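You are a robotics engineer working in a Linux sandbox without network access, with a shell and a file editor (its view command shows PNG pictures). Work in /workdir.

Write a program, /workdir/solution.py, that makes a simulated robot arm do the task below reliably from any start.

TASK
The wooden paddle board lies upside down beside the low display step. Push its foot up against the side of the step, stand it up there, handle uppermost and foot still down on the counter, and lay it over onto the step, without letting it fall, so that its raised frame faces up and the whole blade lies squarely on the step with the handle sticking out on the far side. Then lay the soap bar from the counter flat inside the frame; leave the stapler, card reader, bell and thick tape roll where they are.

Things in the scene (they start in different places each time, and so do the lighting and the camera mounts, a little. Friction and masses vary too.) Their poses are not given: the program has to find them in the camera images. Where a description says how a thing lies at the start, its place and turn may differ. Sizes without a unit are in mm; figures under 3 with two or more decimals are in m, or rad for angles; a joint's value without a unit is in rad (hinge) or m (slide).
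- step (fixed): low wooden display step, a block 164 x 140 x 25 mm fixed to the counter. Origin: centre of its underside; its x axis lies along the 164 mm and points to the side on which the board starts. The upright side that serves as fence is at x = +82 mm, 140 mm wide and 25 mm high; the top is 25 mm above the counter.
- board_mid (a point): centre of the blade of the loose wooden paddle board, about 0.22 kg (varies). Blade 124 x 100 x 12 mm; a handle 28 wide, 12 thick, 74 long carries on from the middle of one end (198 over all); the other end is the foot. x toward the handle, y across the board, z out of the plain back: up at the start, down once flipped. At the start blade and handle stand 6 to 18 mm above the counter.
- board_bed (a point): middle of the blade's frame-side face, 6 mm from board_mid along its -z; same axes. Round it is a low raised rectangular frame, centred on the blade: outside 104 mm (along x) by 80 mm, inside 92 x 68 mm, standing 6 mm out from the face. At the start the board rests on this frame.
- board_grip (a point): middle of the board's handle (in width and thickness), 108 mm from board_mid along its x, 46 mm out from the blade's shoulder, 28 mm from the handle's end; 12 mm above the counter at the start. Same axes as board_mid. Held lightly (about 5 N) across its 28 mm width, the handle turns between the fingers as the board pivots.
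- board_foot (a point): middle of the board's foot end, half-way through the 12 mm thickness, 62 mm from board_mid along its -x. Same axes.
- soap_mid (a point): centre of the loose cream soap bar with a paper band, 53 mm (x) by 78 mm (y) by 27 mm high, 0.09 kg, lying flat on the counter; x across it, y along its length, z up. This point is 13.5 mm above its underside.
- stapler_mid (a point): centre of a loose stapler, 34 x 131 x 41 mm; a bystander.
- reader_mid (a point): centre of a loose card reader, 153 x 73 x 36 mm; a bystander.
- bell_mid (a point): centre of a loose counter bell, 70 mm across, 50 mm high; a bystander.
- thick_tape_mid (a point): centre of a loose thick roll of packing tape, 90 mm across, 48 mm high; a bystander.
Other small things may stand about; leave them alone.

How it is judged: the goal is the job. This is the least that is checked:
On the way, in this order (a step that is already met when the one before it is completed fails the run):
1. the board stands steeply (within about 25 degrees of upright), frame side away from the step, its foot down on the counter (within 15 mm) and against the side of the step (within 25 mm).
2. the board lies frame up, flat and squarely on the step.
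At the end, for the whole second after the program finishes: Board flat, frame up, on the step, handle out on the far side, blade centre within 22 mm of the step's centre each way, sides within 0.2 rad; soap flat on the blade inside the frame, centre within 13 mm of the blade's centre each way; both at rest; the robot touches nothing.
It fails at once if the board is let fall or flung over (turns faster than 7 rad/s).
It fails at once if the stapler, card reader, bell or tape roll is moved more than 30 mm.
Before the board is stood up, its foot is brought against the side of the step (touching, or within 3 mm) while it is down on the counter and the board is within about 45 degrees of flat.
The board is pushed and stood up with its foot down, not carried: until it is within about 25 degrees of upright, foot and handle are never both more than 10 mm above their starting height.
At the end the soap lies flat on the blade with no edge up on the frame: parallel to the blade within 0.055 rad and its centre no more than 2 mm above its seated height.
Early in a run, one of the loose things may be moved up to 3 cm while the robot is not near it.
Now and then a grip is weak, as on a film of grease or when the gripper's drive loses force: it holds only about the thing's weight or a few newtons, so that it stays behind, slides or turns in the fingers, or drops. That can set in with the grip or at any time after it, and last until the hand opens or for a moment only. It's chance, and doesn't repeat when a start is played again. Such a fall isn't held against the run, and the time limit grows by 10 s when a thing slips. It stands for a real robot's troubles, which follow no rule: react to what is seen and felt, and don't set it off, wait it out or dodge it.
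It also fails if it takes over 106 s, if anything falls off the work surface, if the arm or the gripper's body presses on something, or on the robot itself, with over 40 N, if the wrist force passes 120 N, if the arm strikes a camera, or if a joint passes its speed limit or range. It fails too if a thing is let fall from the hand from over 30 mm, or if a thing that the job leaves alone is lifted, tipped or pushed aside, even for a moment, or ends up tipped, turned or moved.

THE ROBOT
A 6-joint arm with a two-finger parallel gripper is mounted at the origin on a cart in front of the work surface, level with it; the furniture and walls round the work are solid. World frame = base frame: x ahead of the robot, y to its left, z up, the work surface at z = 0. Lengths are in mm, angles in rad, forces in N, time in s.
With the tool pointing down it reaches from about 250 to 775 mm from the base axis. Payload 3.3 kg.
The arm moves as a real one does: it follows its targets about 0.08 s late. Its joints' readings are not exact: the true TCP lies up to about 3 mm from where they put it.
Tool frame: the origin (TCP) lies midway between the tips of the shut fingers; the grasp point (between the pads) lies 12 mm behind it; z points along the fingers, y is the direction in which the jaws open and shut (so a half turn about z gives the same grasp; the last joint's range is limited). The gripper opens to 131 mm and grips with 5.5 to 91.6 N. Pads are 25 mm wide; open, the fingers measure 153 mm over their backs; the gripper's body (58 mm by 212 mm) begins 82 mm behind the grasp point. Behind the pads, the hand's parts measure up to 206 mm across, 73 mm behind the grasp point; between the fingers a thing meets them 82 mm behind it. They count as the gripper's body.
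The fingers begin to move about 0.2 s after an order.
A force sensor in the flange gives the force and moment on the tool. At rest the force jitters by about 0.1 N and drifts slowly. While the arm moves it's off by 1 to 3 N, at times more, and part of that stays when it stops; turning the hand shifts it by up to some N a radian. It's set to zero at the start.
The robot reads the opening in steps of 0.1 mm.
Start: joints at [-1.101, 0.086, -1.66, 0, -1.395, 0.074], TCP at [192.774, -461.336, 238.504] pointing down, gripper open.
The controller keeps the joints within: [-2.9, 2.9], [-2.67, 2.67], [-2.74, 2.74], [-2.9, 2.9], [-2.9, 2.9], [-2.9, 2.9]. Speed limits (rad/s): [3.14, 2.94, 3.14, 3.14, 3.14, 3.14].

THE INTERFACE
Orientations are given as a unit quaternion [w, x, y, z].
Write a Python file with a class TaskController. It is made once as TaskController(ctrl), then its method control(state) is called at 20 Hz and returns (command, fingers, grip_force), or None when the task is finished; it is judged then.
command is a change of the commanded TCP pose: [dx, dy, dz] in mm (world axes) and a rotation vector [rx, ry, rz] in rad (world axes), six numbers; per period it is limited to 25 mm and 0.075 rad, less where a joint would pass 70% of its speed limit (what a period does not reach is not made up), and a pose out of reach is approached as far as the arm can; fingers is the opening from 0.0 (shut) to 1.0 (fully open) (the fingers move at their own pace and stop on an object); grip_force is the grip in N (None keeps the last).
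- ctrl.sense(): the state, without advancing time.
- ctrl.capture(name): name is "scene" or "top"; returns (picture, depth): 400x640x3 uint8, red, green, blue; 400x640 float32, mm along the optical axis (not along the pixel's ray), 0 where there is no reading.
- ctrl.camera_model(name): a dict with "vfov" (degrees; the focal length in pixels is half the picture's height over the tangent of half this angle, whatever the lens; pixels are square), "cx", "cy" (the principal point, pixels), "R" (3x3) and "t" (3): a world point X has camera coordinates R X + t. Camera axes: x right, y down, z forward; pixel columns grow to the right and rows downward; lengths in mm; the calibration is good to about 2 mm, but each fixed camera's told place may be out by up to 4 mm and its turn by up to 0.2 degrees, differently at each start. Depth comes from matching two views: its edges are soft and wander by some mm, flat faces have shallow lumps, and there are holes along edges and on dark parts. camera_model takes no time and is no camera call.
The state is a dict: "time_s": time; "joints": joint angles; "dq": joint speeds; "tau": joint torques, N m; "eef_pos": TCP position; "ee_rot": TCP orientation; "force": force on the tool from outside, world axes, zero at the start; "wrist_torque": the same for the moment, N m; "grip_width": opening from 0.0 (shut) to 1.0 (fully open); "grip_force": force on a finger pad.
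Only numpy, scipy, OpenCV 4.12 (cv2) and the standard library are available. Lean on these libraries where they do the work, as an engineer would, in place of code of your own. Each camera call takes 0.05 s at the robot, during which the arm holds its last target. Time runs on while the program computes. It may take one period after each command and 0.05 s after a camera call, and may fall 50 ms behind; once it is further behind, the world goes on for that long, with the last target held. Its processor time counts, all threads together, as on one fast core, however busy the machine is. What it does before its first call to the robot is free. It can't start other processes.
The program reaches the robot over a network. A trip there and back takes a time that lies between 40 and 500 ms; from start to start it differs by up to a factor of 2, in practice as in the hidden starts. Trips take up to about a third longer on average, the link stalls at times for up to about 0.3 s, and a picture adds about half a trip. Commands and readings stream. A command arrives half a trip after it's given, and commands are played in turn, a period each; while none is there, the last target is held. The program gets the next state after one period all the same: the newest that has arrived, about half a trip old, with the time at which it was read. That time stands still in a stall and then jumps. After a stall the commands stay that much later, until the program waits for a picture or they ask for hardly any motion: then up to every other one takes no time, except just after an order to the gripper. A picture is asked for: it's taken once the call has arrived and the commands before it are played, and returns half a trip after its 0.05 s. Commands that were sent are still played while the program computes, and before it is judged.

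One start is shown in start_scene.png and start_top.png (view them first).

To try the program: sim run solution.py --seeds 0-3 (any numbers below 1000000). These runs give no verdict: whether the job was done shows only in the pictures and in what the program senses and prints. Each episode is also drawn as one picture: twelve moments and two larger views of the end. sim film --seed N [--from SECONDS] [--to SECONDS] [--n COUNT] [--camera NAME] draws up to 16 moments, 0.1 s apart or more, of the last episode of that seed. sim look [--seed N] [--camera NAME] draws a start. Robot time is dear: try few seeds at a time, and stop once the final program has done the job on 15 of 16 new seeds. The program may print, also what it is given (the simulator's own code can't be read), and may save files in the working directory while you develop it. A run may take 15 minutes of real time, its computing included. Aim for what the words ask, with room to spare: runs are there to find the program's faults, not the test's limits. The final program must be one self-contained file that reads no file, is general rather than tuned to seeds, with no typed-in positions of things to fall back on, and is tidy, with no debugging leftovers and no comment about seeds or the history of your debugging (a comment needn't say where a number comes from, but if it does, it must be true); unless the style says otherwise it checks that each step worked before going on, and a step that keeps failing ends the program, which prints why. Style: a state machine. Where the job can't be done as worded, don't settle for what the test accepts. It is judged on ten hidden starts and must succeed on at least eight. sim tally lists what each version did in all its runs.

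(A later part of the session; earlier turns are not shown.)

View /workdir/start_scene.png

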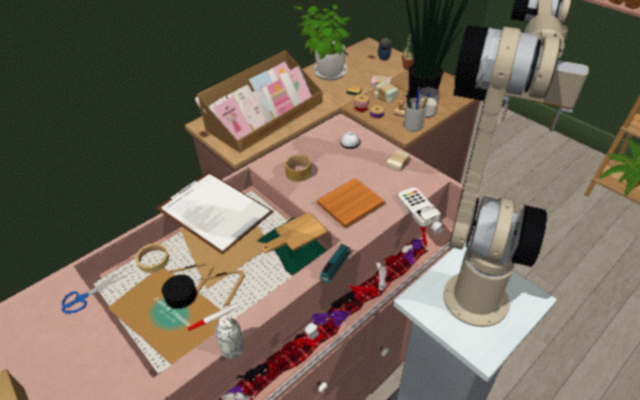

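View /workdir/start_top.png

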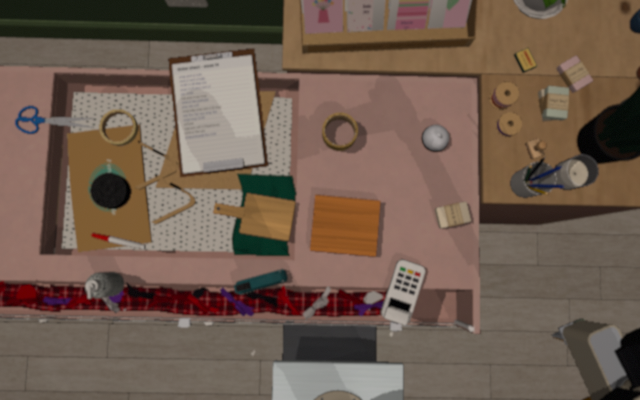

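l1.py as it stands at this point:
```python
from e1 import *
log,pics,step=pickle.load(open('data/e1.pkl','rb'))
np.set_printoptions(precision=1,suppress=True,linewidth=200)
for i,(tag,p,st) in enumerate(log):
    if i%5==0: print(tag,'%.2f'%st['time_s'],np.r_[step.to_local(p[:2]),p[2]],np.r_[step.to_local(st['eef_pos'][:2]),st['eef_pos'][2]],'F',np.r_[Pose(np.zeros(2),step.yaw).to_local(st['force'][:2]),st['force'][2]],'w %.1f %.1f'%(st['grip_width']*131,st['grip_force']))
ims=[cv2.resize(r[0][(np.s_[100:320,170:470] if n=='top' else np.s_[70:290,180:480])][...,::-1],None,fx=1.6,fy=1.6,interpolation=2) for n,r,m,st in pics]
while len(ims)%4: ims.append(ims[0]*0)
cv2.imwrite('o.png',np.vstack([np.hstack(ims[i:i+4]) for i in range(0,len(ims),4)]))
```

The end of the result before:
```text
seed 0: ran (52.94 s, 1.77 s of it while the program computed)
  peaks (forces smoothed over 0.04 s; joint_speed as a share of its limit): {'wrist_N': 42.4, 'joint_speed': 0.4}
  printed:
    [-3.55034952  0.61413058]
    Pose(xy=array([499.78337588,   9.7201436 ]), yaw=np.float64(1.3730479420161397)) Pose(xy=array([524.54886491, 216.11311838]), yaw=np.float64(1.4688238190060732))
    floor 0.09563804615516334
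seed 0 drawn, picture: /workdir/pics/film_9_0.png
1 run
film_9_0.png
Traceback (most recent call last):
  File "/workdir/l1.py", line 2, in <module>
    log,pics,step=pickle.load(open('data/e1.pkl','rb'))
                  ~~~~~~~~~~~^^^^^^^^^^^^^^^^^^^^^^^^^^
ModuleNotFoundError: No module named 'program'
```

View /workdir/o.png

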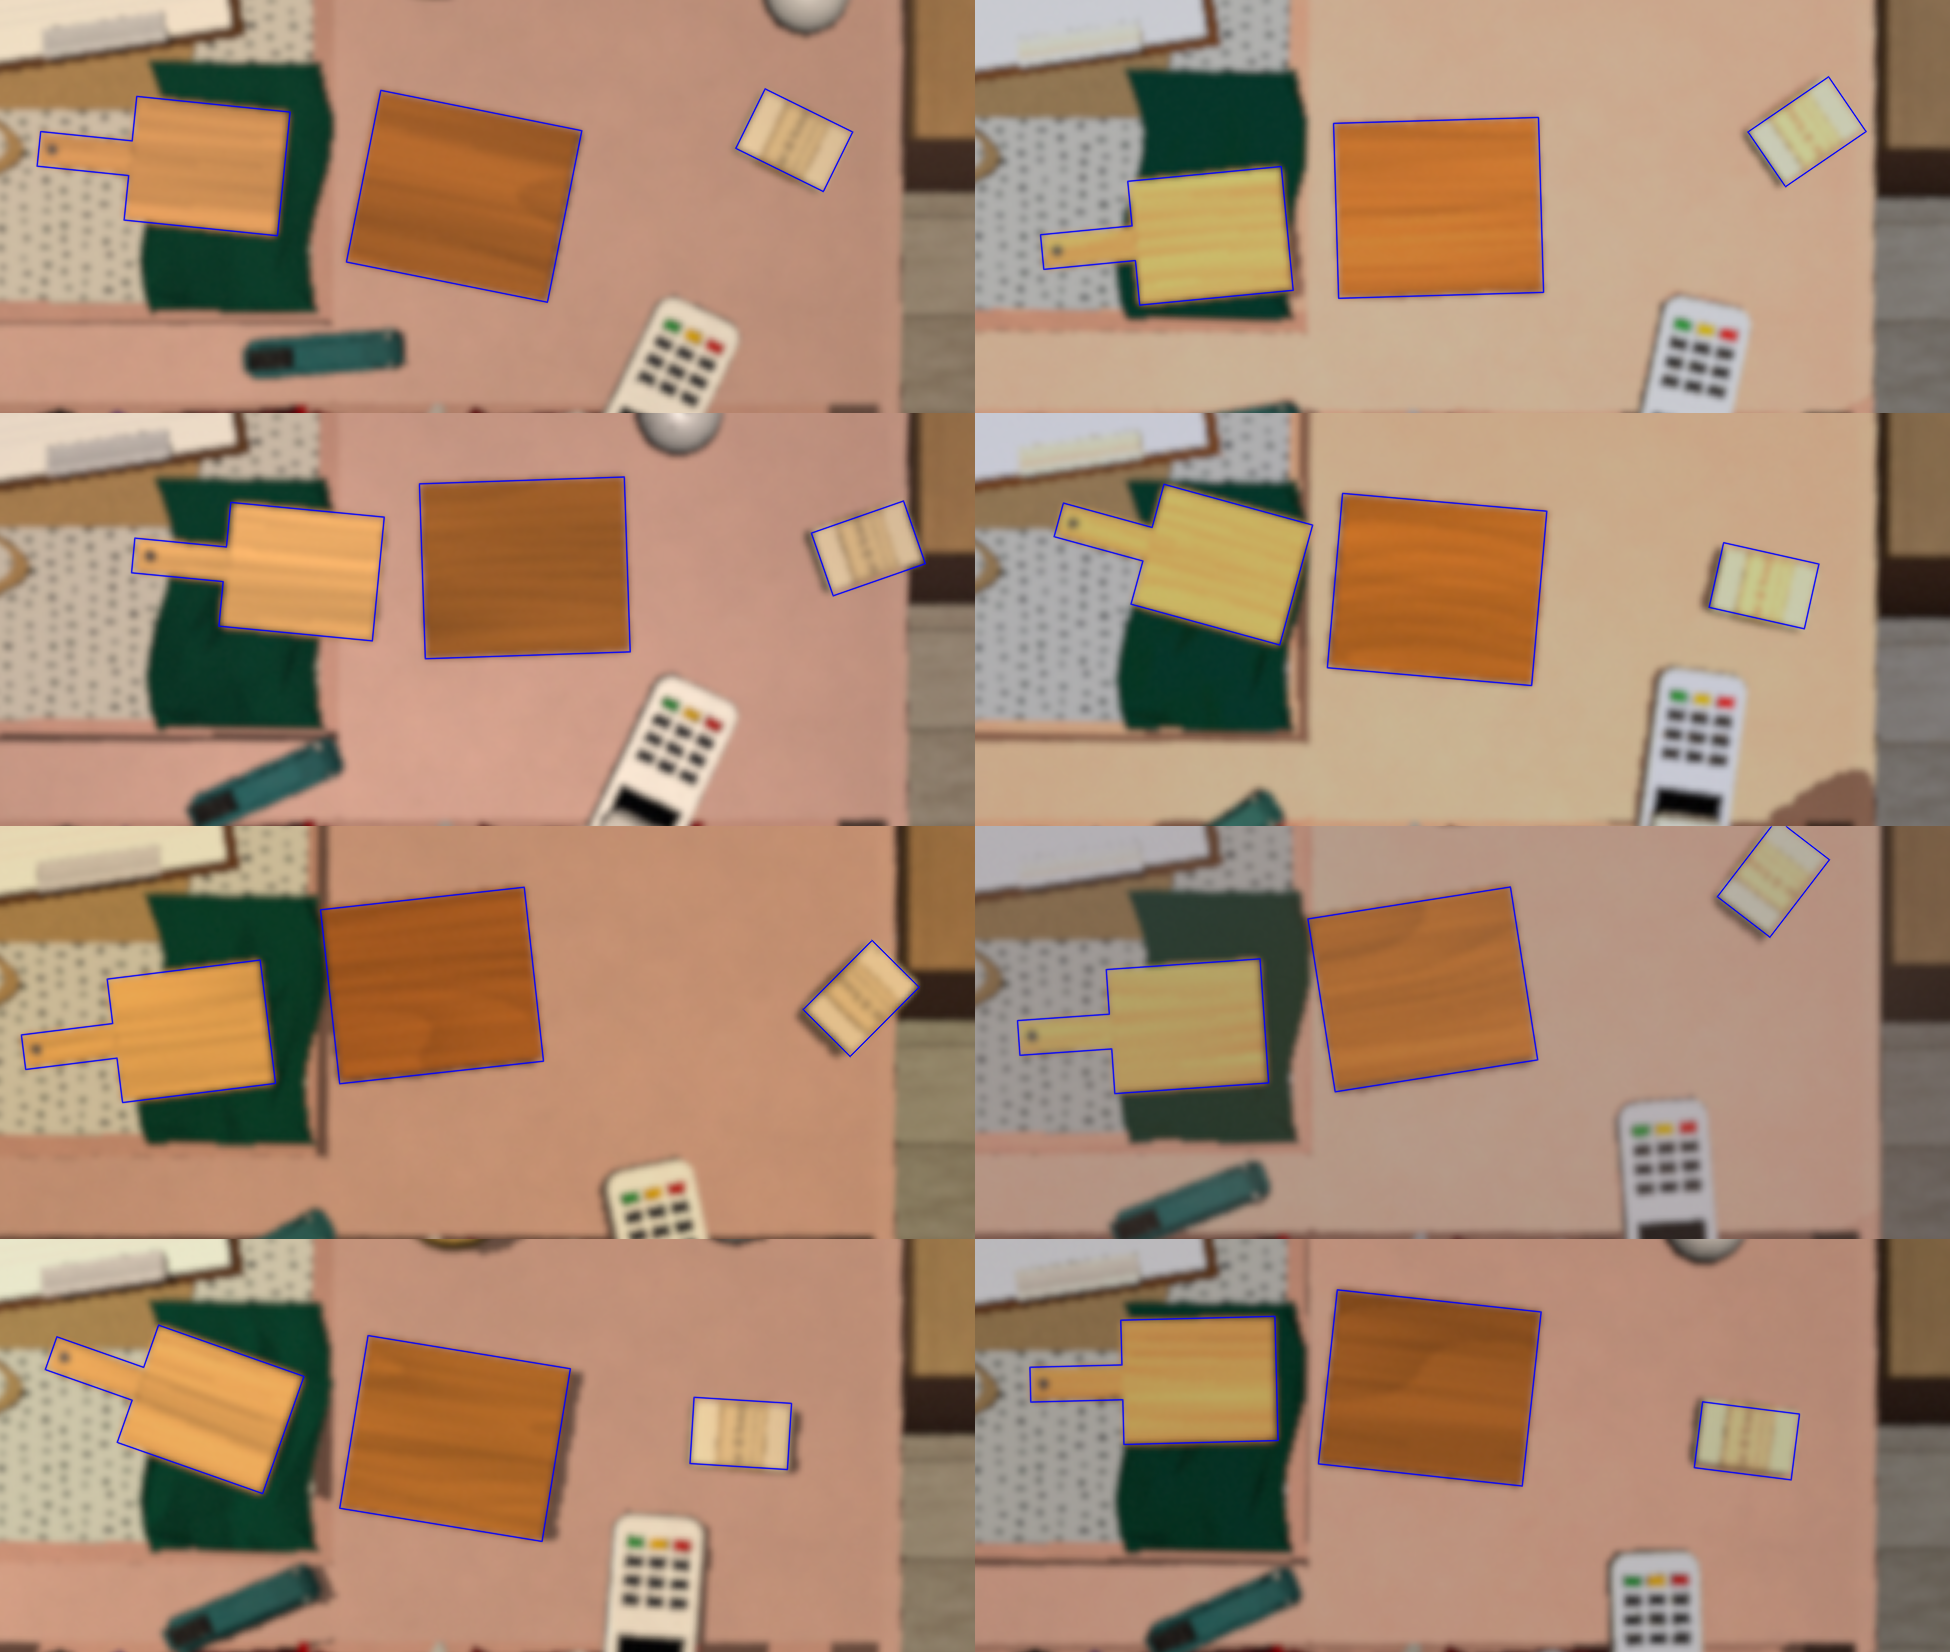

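```bash
cd /workdir; sed -i '1a import sys,e1; sys.modules["program"]=e1' l1.py; python3 l1.py
```

View /workdir/o.png

View /workdir/pics/film_9_0.png

```text
 0.00 [-522.   208.6  238.1] [-522.   208.6  238.1] F [0. 0. 0.] w 131.0 0.0
go 1.70 [-511.5  206.3  236.6] [-522.   208.6  238.1] F [-0.1 -0.2 -0.1] w 131.0 0.0
go 1.95 [-480.5  199.6  232.2] [-515.2  206.9  237.9] F [-0.4 -0.7 -0.2] w 116.5 0.0
go 2.20 [-430.5  188.8  225.2] [-484.9  200.6  233.4] F [-1.1  1.4  0.1] w 63.8 0.0
go 2.45 [-364.1  174.4  215.9] [-436.9  190.2  226.8] F [ 0.3  0.5 -0.4] w 60.0 0.0
go 2.70 [-284.6  157.1  204.7] [-372.3  176.3  217.8] F [ 0.5  0.2 -1.2] w 60.0 0.0
go 2.95 [-196.   137.9  192.2] [-294.2  159.5  206.9] F [-0.2 -1.1  0.8] w 60.0 0.0
go 3.20 [-102.6  117.7  179. ] [-206.6  140.5  194.8] F [-1.3 -0.2 -0.2] w 60.0 0.0
go 3.45 [ -9.3  97.5 165.9] [-113.7  121.5  182.6] F [-0.4 -0.3  1.4] w 60.0 0.0
go 3.70 [ 79.3  78.2 153.4] [-20.8 102.6 168.4] F [-1.1 -1.4  0.6] w 60.0 0.0
go 3.95 [158.8  61.  142.2] [ 68.3  83.2 156. ] F [ 0.5 -1.4 -0.8] w 60.0 0.0
go 4.19 [225.2  46.6 132.9] [146.3  66.1 145.2] F [-1.5 -3.   0.2] w 60.0 0.0
go 4.44 [275.2  35.8 125.8] [215.5  50.2 135.8] F [-0.7 -2.  -0.1] w 60.0 0.0
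go 4.70 [306.2  29.1 121.5] [270.5  37.5 128.3] F [-1.3 -1.8  0.4] w 60.0 0.0
go 4.95 [316.7  26.8 120. ] [303.8  30.3 123.7] F [-0.  -2.4 -0.2] w 60.0 0.0
go 5.20 [316.7  26.8  89.3] [316.5  26.9 120.6] F [-0.9 -1.9 -0.1] w 60.0 0.0
go 5.45 [316.7  26.8  36.9] [318.4  25.1  99.6] F [-0.4 -1.8  1.7] w 60.0 0.0
go 5.69 [316.7  26.8  25. ] [316.5  26.9  44.5] F [-0.3 -2.5  0.4] w 60.0 0.0
go 5.95 [316.7  26.8  25. ] [316.2  27.3  24.4] F [-0.8 -2.5 -0.4] w 60.0 0.0
touch 6.20 [316.7  26.8  24.7] [316.4  27.   24.4] F [-0.4 -2.3  0.1] w 60.0 0.0
touch 6.45 [316.7  26.8  16.6] [316.6  26.8  24.6] F [-0.4 -2.   0.1] w 60.0 0.0
touch 6.70 [316.7  26.8   7.1] [317.9  25.6  21.9] F [-0.2 -2.9  1. ] w 60.0 0.0
touch 6.95 [316.7  26.8   6. ] [316.6  26.8   8.5] F [-0.6 -1.8  0.2] w 60.0 0.0
touch 7.20 [316.7  26.8   6. ] [316.5  26.9   6.1] F [-0.3 -2.  -0.1] w 60.0 0.0
touch 7.45 [316.7  26.8   5.6] [316.5  26.9   6.1] F [-0.5 -2.2  0.2] w 60.0 0.0
touch 7.70 [316.7  26.8   4.6] [316.6  26.9   6.1] F [-0.4 -2.  -0.1] w 60.0 0.0
touch 7.95 [316.7  26.8   3.6] [317.   26.5   5.8] F [-0.3 -2.2  0. ] w 60.0 0.0
touch 8.20 [316.7  26.8   2.6] [316.9  26.5   4.4] F [-0.4 -2.2  0.2] w 60.0 0.0
touch 8.45 [316.7  26.8   1.6] [316.7  26.8   3.1] F [-0.4 -1.9  0.7] w 60.0 0.0
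touch 8.70 [316.7  26.8   0.6] [316.7  26.8   2.1] F [-0.6 -2.2  0.2] w 60.0 0.0
touch 8.95 [316.7  26.8  -0.4] [316.6  26.8   1.1] F [-0.6 -1.6  0.2] w 60.0 0.0
touch 9.20 [316.7  26.8  -1.4] [316.7  26.8   0.1] F [-0.9 -1.8  2.6] w 60.0 1.3
touch 9.45 [316.7  26.8  -1.6] [316.7  26.8   0.1] F [-1.5 -0.7 11.7] w 60.0 5.8
touch 9.70 [316.7  26.8  -1.6] [316.7  26.8   0. ] F [-2.4 -0.1 13.2] w 60.0 6.4
touch 9.95 [316.7  26.8   1.5] [316.7  26.8   0. ] F [-2.3 -0.2 13.3] w 60.0 6.4
touch 10.20 [316.7  26.8   2.6] [316.7  26.8   0.1] F [-2.5 -0.1 13.2] w 60.0 6.4
close 10.45 [316.7  26.8   2.6] [316.7  26.8   0. ] F [-2.3 -0.1 13. ] w 60.0 6.4
close 10.70 [316.7  26.8   2.6] [316.7  26.8   0. ] F [-2.2 -0.2 13.1] w 60.0 6.4
close 10.94 [316.7  26.8   2.6] [316.2  27.3   0. ] F [ 0.  -1.8  7.3] w 27.9 24.6
close 11.20 [316.7  26.8   2.6] [316.2  27.3   0. ] F [ 0.1 -1.9  7.3] w 27.8 24.6
close 11.45 [316.7  26.8   2.6] [316.2  27.3  -0. ] F [ 0.1 -1.6  7.3] w 27.8 24.6
close 11.69 [316.7  26.8   2.6] [316.2  27.3  -0. ] F [ 0.  -1.5  7.4] w 27.8 24.6
align 11.95 [315.5  26.2   2.6] [316.1  27.3  -0. ] F [ 0.  -1.8  7. ] w 27.8 24.6
align 12.20 [308.2  22.6   2.6] [316.1  27.3  -0. ] F [ 1.6 -0.6  7.6] w 27.9 24.4
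align 12.45 [296.2  16.7   2.6] [311.   24.8   0. ] F [5.1 1.1 5.5] w 27.9 22.5
align 12.70 [282.5  10.    2.6] [299.3  19.2   0. ] F [4.2 0.2 5. ] w 27.9 22.5
align 12.95 [270.5   4.2   2.6] [285.6  12.5  -0. ] F [ 3.9 -0.   5.3] w 27.9 22.5
align 13.20 [263.3   0.6   2.6] [273.1   6.4  -0. ] F [ 4.3 -0.   5.2] w 27.9 22.5
align 13.45 [262.    0.    2.6] [265.1   2.4  -0. ] F [4.8 0.4 5.4] w 27.9 22.5
light 14.51 [262.    0.    2.6] [263.3   1.5  -0. ] F [4.5 0.  4.8] w 27.9 22.5
light 14.76 [262.    0.    2.6] [263.2   1.5  -0. ] F [ 3.2 -0.1  4.9] w 28.1 9.2
light 15.00 [262.    0.    2.6] [263.2   1.5  -0. ] F [3.2 0.  4.9] w 28.1 9.2
light 15.26 [262.    0.    2.6] [263.2   1.5  -0. ] F [3.2 0.1 4.9] w 28.1 9.2
push 15.51 [261.9   0.    2.6] [263.2   1.5  -0. ] F [3.1 0.  4.9] w 28.1 9.2
push 15.76 [261.2   0.    2.6] [263.2   1.5  -0. ] F [ 3.3 -0.2  5.1] w 28.1 9.2
push 16.00 [259.6   0.    2.6] [262.7   1.4   0. ] F [ 4.  -1.8  3. ] w 27.9 7.3
push 16.26 [257.6   0.    2.6] [259.2   0.8   1.2] F [ 0.  -2.1 -1.4] w 27.9 5.5
push 16.51 [255.3   0.    2.6] [257.3   0.3   2.7] F [ 0.4 -2.2 -1.5] w 27.9 5.5
push 16.76 [253.1   0.    2.6] [256.1  -0.1   2.9] F [ 0.7 -2.1 -1.5] w 27.9 5.5
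push 17.01 [251.4   0.    2.6] [254.5  -0.6   3.3] F [ 4.4 -3.3 -1.3] w 27.9 5.5
push 17.26 [250.3   0.    2.6] [253.8  -1.3   3.9] F [ 7.8 -3.7 -1.1] w 28.1 5.5
push 17.51 [250.    0.    2.6] [252.4  -1.2   3.9] F [ 7.  -3.8 -1.6] w 28.1 5.5
push 17.76 [250.    0.    2.6] [251.8  -1.3   3.9] F [ 7.6 -3.4 -1.4] w 28.1 5.5
push 18.01 [250.    0.    2.6] [251.8  -1.2   3.9] F [ 7.5 -3.5 -1.4] w 28.1 5.5
up0 19.05 [250.    0.    3.7] [251.8  -1.3   3.9] F [ 7.5 -3.7 -1.5] w 28.1 5.5
up0 19.30 [250.1   0.   10.5] [251.8  -1.4   4.3] F [ 3.8 -2.  -1.7] w 28.1 5.5
up0 19.55 [249.4   0.   22.2] [251.3  -1.1   9.3] F [ 6.9 -3.7 -1.8] w 28.1 5.5
up0 19.79 [247.2   0.   36.9] [249.7   0.5  18.8] F [ 5.9 -3.6 -1.5] w 27.9 5.5
up0 20.05 [243.2   0.   52.1] [246.8   0.9  33.7] F [ 2.7 -3.6 -1.9] w 27.9 5.5
up0 20.30 [238.1   0.   65.4] [242.4   0.7  50. ] F [-0.8 -2.3 -1.5] w 27.9 5.5
up0 20.55 [233.4   0.   74.9] [238.2   0.   64.4] F [-1.4 -2.4 -2.1] w 27.9 5.5
up0 20.79 [230.7   0.   79.6] [234.1  -0.5  74.7] F [-1.5 -2.2 -1.8] w 27.9 5.5
up0 21.05 [230.5   0.   80. ] [231.5  -1.1  80.7] F [-1.2 -2.1 -1.8] w 27.9 5.5
up0 21.30 [230.5   0.   80. ] [231.1  -1.1  81.4] F [ 0.6 -2.4 -1.3] w 27.9 5.5
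up30 22.39 [229.9   0.   80.9] [230.3  -0.3  80.5] F [ 1.4 -3.4  0.5] w 27.9 5.5
up30 22.64 [226.4   0.   86.8] [230.1  -0.2  80.7] F [ 0.6 -3.3 -0.5] w 27.9 5.5
up30 22.89 [219.1   0.   96.6] [226.2   0.4  85.8] F [ 0.1 -3.  -2.1] w 27.9 5.5
up30 23.14 [208.5   0.  107.8] [219.6   0.   95.8] F [-0.4 -2.1 -2.1] w 27.9 5.5
up30 23.39 [196.1   0.  118.5] [209.5  -0.2 107.2] F [-0.1 -1.9 -1.6] w 27.9 5.5
up30 23.64 [184.    0.  126.9] [197.5  -0.5 118.3] F [ 1.5 -2.1 -0.2] w 27.9 5.5
up30 23.89 [174.4   0.  132.4] [185.5  -0.8 127.4] F [ 3.5 -3.1  3. ] w 27.9 5.5
up30 24.14 [169.4   0.  134.9] [175.5  -0.8 133.2] F [ 4.5 -3.4  5.7] w 27.9 5.5
up30 24.39 [168.9  -0.  135.1] [169.8  -0.8 136.1] F [ 4.  -3.1  6. ] w 27.9 5.5
up30 24.63 [168.9  -0.  135.1] [169.   -0.8 136.5] F [ 4.2 -2.9  5.6] w 27.9 5.5
up60 25.60 [167.9   0.  135.6] [169.   -0.8 136.4] F [ 4.  -3.   5.8] w 27.9 5.5
up60 25.86 [161.6   0.  138.3] [168.5  -0.8 136.6] F [ 4.9 -2.8  6.5] w 27.9 5.5
up60 26.11 [150.4   0.  142.3] [162.8  -0.7 139. ] F [ 3.7 -3.9  6.6] w 27.9 5.5
up60 26.36 [135.8   0.  146.2] [152.1  -0.7 143. ] F [ 2.7 -3.5  6.3] w 27.9 5.5
up60 26.61 [119.8   0.  148.6] [137.6  -0.7 147. ] F [ 3.  -3.2  7.6] w 27.9 5.5
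up60 26.86 [105.1  -0.  149.4] [121.4  -0.7 149.8] F [ 1.7 -2.4  7.3] w 27.9 5.5
up60 26.92 [ 94.1  -0.  149.1] [117.7  -0.7 150.2] F [ 2.1 -3.5  7.1] w 27.9 5.5
up60 27.35 [ 88.5   0.  148.6] [102.2  -0.4 150.9] F [ 1.6 -4.7  7.6] w 27.9 5.5
up60 27.61 [ 88.    0.  148.6] [ 91.2   0.5 150.6] F [ 0.2 -5.6  8.1] w 27.9 5.5
up60 27.86 [ 88.    0.  148.6] [ 86.6   0.8 150.4] F [-0.4 -5.9  8.1] w 27.9 5.5
press 28.91 [ 88.    0.  148.2] [ 86.5   0.8 150.3] F [ 0.2 -5.7  8.4] w 27.9 5.5
press 29.16 [ 88.    0.  146.3] [ 86.6   0.6 150.3] F [-0.4 -6.3  9. ] w 27.9 5.5
press 29.41 [ 88.    0.  145.6] [ 86.6   0.5 149.3] F [-0.7 -5.8  8.9] w 27.9 5.5
press 29.65 [ 88.    0.  145.6] [ 86.7   0.4 148.8] F [-0.3 -5.9  8.3] w 27.9 5.5
press 29.91 [ 88.    0.  145.6] [ 86.7   0.4 148.8] F [-0.3 -5.8  8.4] w 27.9 5.5
over90 30.15 [ 85.8   0.  145.7] [ 86.7   0.4 148.8] F [-0.6 -5.7  8.7] w 27.9 5.5
over90 30.40 [ 79.3   0.  145.7] [ 85.9   0.5 148.5] F [-0.2 -6.3  8.6] w 27.9 5.5
over90 30.66 [ 69.3   0.  145.1] [ 83.6   0.6 147.6] F [-0.4 -6.3  8.8] w 27.9 5.5
over90 30.91 [ 56.8   0.  143.3] [ 76.4   0.9 147.1] F [ 0.3 -5.7  6.8] w 27.9 5.5
over90 31.16 [ 43.2   0.  139.8] [ 65.8   1.2 146.1] F [ 0.5 -5.2  5.6] w 28.1 5.5
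over90 31.41 [ 30.    0.  134.9] [ 52.8   1.4 143.7] F [-0.7 -4.4  5. ] w 27.9 5.5
over90 31.66 [ 18.7   0.  129.3] [ 39.6   1.  139.3] F [-0.7 -3.1  4.2] w 27.9 5.5
over90 31.91 [ 10.1   0.  124.1] [ 27.    0.6 133.8] F [-0.9 -2.7  0.5] w 27.9 5.5
over90 32.16 [  4.8  -0.  120.4] [ 16.4   0.3 128.1] F [ 0.4 -2.3 -0.7] w 27.9 5.5
over90 32.41 [  3.  -0. 119.] [  8.5   0.  123.6] F [ 0.8 -2.2 -1.3] w 27.9 5.5
over90 32.66 [  3.  -0. 119.] [  4.   -0.2 120.9] F [ 0.  -2.4 -1.8] w 27.9 5.5
over90 32.91 [  3.  -0. 119.] [  2.8  -0.3 120.2] F [ 0.7 -1.5 -1.7] w 27.9 5.5
over130 33.90 [  1.3   0.  117.7] [  2.9  -0.2 119.4] F [ 0.  -2.7 -0.8] w 27.9 5.5
over130 34.15 [ -3.7   0.  113.5] [  1.7  -0.4 118.6] F [ 0.5 -2.5 -0.9] w 27.9 5.5
over130 34.40 [-11.   -0.  106.6] [ -3.1  -0.3 114.6] F [-0.1 -2.6 -1. ] w 27.9 5.5
over130 34.65 [-19.4   0.   97.2] [-10.2  -0.2 107.9] F [ 0.2 -2.6  0.1] w 27.9 5.5
over130 34.90 [-27.6   0.   85.8] [-18.6  -0.1  98.7] F [ 0.2 -1.7 -0.3] w 27.9 5.5
over130 35.14 [-34.5  -0.   73.6] [-26.6  -0.1  87.8] F [-1.2 -3.6 -0.3] w 27.9 5.5
over130 35.40 [-39.6  -0.   62. ] [-34.   -0.   75.2] F [-0.9 -2.6 -0.5] w 27.9 5.5
over130 35.65 [-42.8  -0.   52.5] [-39.3  -0.   63.4] F [-0.8 -2.9 -0.3] w 27.9 5.5
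over130 35.89 [-44.5   0.   46.2] [-42.6  -0.   53.9] F [-1.3 -2.6  0.4] w 27.9 5.5
over130 36.15 [-45.    0.   44.1] [-44.6  -0.1  47.1] F [-1.3 -2.2  0.1] w 27.9 5.5
over130 36.39 [-45.    0.   44.1] [-45.2  -0.1  44.5] F [-1.4 -2.6 -0.1] w 27.9 5.5
over130 36.65 [-45.    0.   44.1] [-45.2  -0.1  44.5] F [-1.4 -2.4 -0.2] w 27.9 5.5
drag 37.76 [-47.7   0.   44.1] [-45.2  -0.1  44.5] F [-1.4 -2.4  0. ] w 27.9 5.5
drag 38.00 [-55.1   0.   44.1] [-46.9  -0.1  44.2] F [ 1.7 -2.7 -0.9] w 27.9 5.5
drag 38.26 [-65.6   0.   44.1] [-54.4   0.5  43.3] F [ 1.4 -2.4 -0.9] w 27.9 5.5
drag 38.51 [-76.8  -0.   44.1] [-64.8   0.5  43.2] F [ 0.6 -2.2 -0.9] w 27.9 5.5
drag 38.76 [-86.4  -0.   44.1] [-76.   -0.   44.3] F [ 0.7 -3.2 -0.9] w 27.9 5.5
drag 39.01 [-92.   -0.   44.1] [-85.8  -0.1  44.5] F [ 0.3 -2.6 -0.9] w 27.9 5.5
drag 39.26 [-93.   -0.   44.1] [-91.9  -0.1  44.5] F [ 0.3 -2.4 -1.4] w 27.9 5.5
drag 39.51 [-93.   -0.   44.1] [-93.2  -0.1  44.5] F [ 0.4 -2.6 -1.2] w 27.9 5.5
lower 40.48 [-93.   -0.   43.3] [-93.2  -0.1  44.5] F [ 0.3 -2.5 -0.9] w 27.9 5.5
lower 40.73 [-93.   -0.   41.3] [-93.2  -0.3  44.4] F [-0.9 -1.9 -0.5] w 27.9 5.5
lower 40.98 [-93.   -0.   39.3] [-93.2  -0.8  43.8] F [-1.  -1.5 -0.8] w 27.9 5.5
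lower 41.23 [-93.   -0.   37.3] [-93.2  -0.6  40.7] F [-2.  -2.7 -0.5] w 27.9 5.5
lower 41.48 [-93.   -0.   35.3] [-93.2  -0.3  38. ] F [-1.1 -2.9 -0.7] w 27.9 5.5
lower 41.73 [-93.   -0.   33.3] [-93.2  -0.1  35.9] F [-1.6 -2.5 -0.5] w 27.9 5.5
lower 41.98 [-93.   -0.   31.3] [-93.3  -0.1  33.9] F [-2.  -3.  -0.6] w 27.9 5.5
lower 42.23 [-93.   -0.   29.3] [-93.3  -0.1  31.9] F [-1.7 -2.9 -0.1] w 27.9 5.5
lower 42.48 [-93.   -0.   27.3] [-93.3  -0.1  29.9] F [-2.2 -3.1 -0.6] w 27.9 5.5
lower 42.73 [-93.   -0.   25.3] [-93.2  -0.1  27.9] F [-1.8 -2.8 -0.4] w 27.9 5.5
lower 42.98 [-93.   -0.   23.3] [-93.3  -0.1  25.9] F [-1.6 -2.9 -0.3] w 27.9 5.5
lower 43.23 [-93.   -0.   21.3] [-93.2  -0.2  24.2] F [-1.6 -0.8  8.9] w 27.9 10.1
lower 43.48 [-93.   -0.   19.3] [-93.3  -0.3  23.6] F [-0.7  4.2 26.1] w 27.9 19.1
lower 43.73 [-93.   -0.   17.3] [-93.3  -0.5  23.1] F [-1.   9.  31.4] w 27.9 29.9
lower 43.88 [-93.   -0.   17.3] [-94.8  -2.   20.3] F [-11.4  -4.7   7.4] w 27.9 10.2
lower 44.23 [-93.   -0.   17.3] [-94.9  -1.7  18.9] F [-11.4  -3.7   7.9] w 27.9 10.3
open 45.33 [-93.   -0.   17.3] [-94.9  -1.7  18.9] F [-11.4  -3.6   7.8] w 27.9 10.3
open 45.58 [-93.   -0.   17.3] [-95.   -1.2  18.6] F [-11.5   4.7   3.8] w 31.7 5.1
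open 45.83 [-93.   -0.   17.3] [-95.2   1.4  16.7] F [-10.8   5.7   1.9] w 59.5 5.1
open 46.08 [-93.   -0.   17.3] [-95.2   1.4  16.7] F [-10.6   6.1   1.6] w 59.9 5.1
open 47.18 [-93.   -0.   32.9] [-95.2   1.4  16.7] F [-10.4   6.3   1.7] w 59.9 5.1
open 47.43 [-93.   -0.   82.8] [-95.4   4.3  22.5] F [-1.1 -2.9 -2.5] w 60.0 0.2
open 47.68 [-93.   -0.  128.3] [-94.8   2.3  71.7] F [-0.  -2.3 -0.2] w 60.0 0.0
open 47.93 [-94.2   0.6 137.5] [-94.7   0.7 121. ] F [ 0.2 -3.7  0.7] w 60.0 0.0
open 48.18 [-107.6    6.7  139.8] [-94.    0.3 136.3] F [-0.5 -2.5 -0.5] w 60.0 0.0
open 48.43 [-134.9   19.2  144.6] [-105.1    4.   140.5] F [-0.2 -3.5 -0.7] w 60.0 0.0
open 48.68 [-173.6   37.   151.4] [-131.6   17.3  144.6] F [-1.  -3.2 -0.2] w 60.0 0.0
open 48.93 [-220.6   58.6  159.6] [-169.4   34.8  151.3] F [-1.1 -3.6 -0.7] w 60.0 0.0
open 49.18 [-271.9   82.2  168.6] [-215.6   56.1  159.5] F [-0.4 -1.7 -0.2] w 60.0 0.0
open 49.43 [-323.2  105.8  177.6] [-266.6   79.8  168.3] F [-1.  -2.4  1.1] w 60.0 0.0
open 49.68 [-370.2  127.4  185.9] [-316.8  106.4  174.6] F [-1.1 -2.3  0.7] w 60.0 0.0
open 49.93 [-409.   145.2  192.7] [-364.6  127.5  186. ] F [ 0.6 -2.4 -0.6] w 60.0 0.0
open 50.18 [-436.2  157.7  197.4] [-404.3  145.8  192.9] F [-0.2 -2.7 -0. ] w 60.0 0.0
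open 50.43 [-449.6  163.9  199.8] [-433.6  157.8  198. ] F [-0.7 -2.  -0.2] w 60.0 0.0
```

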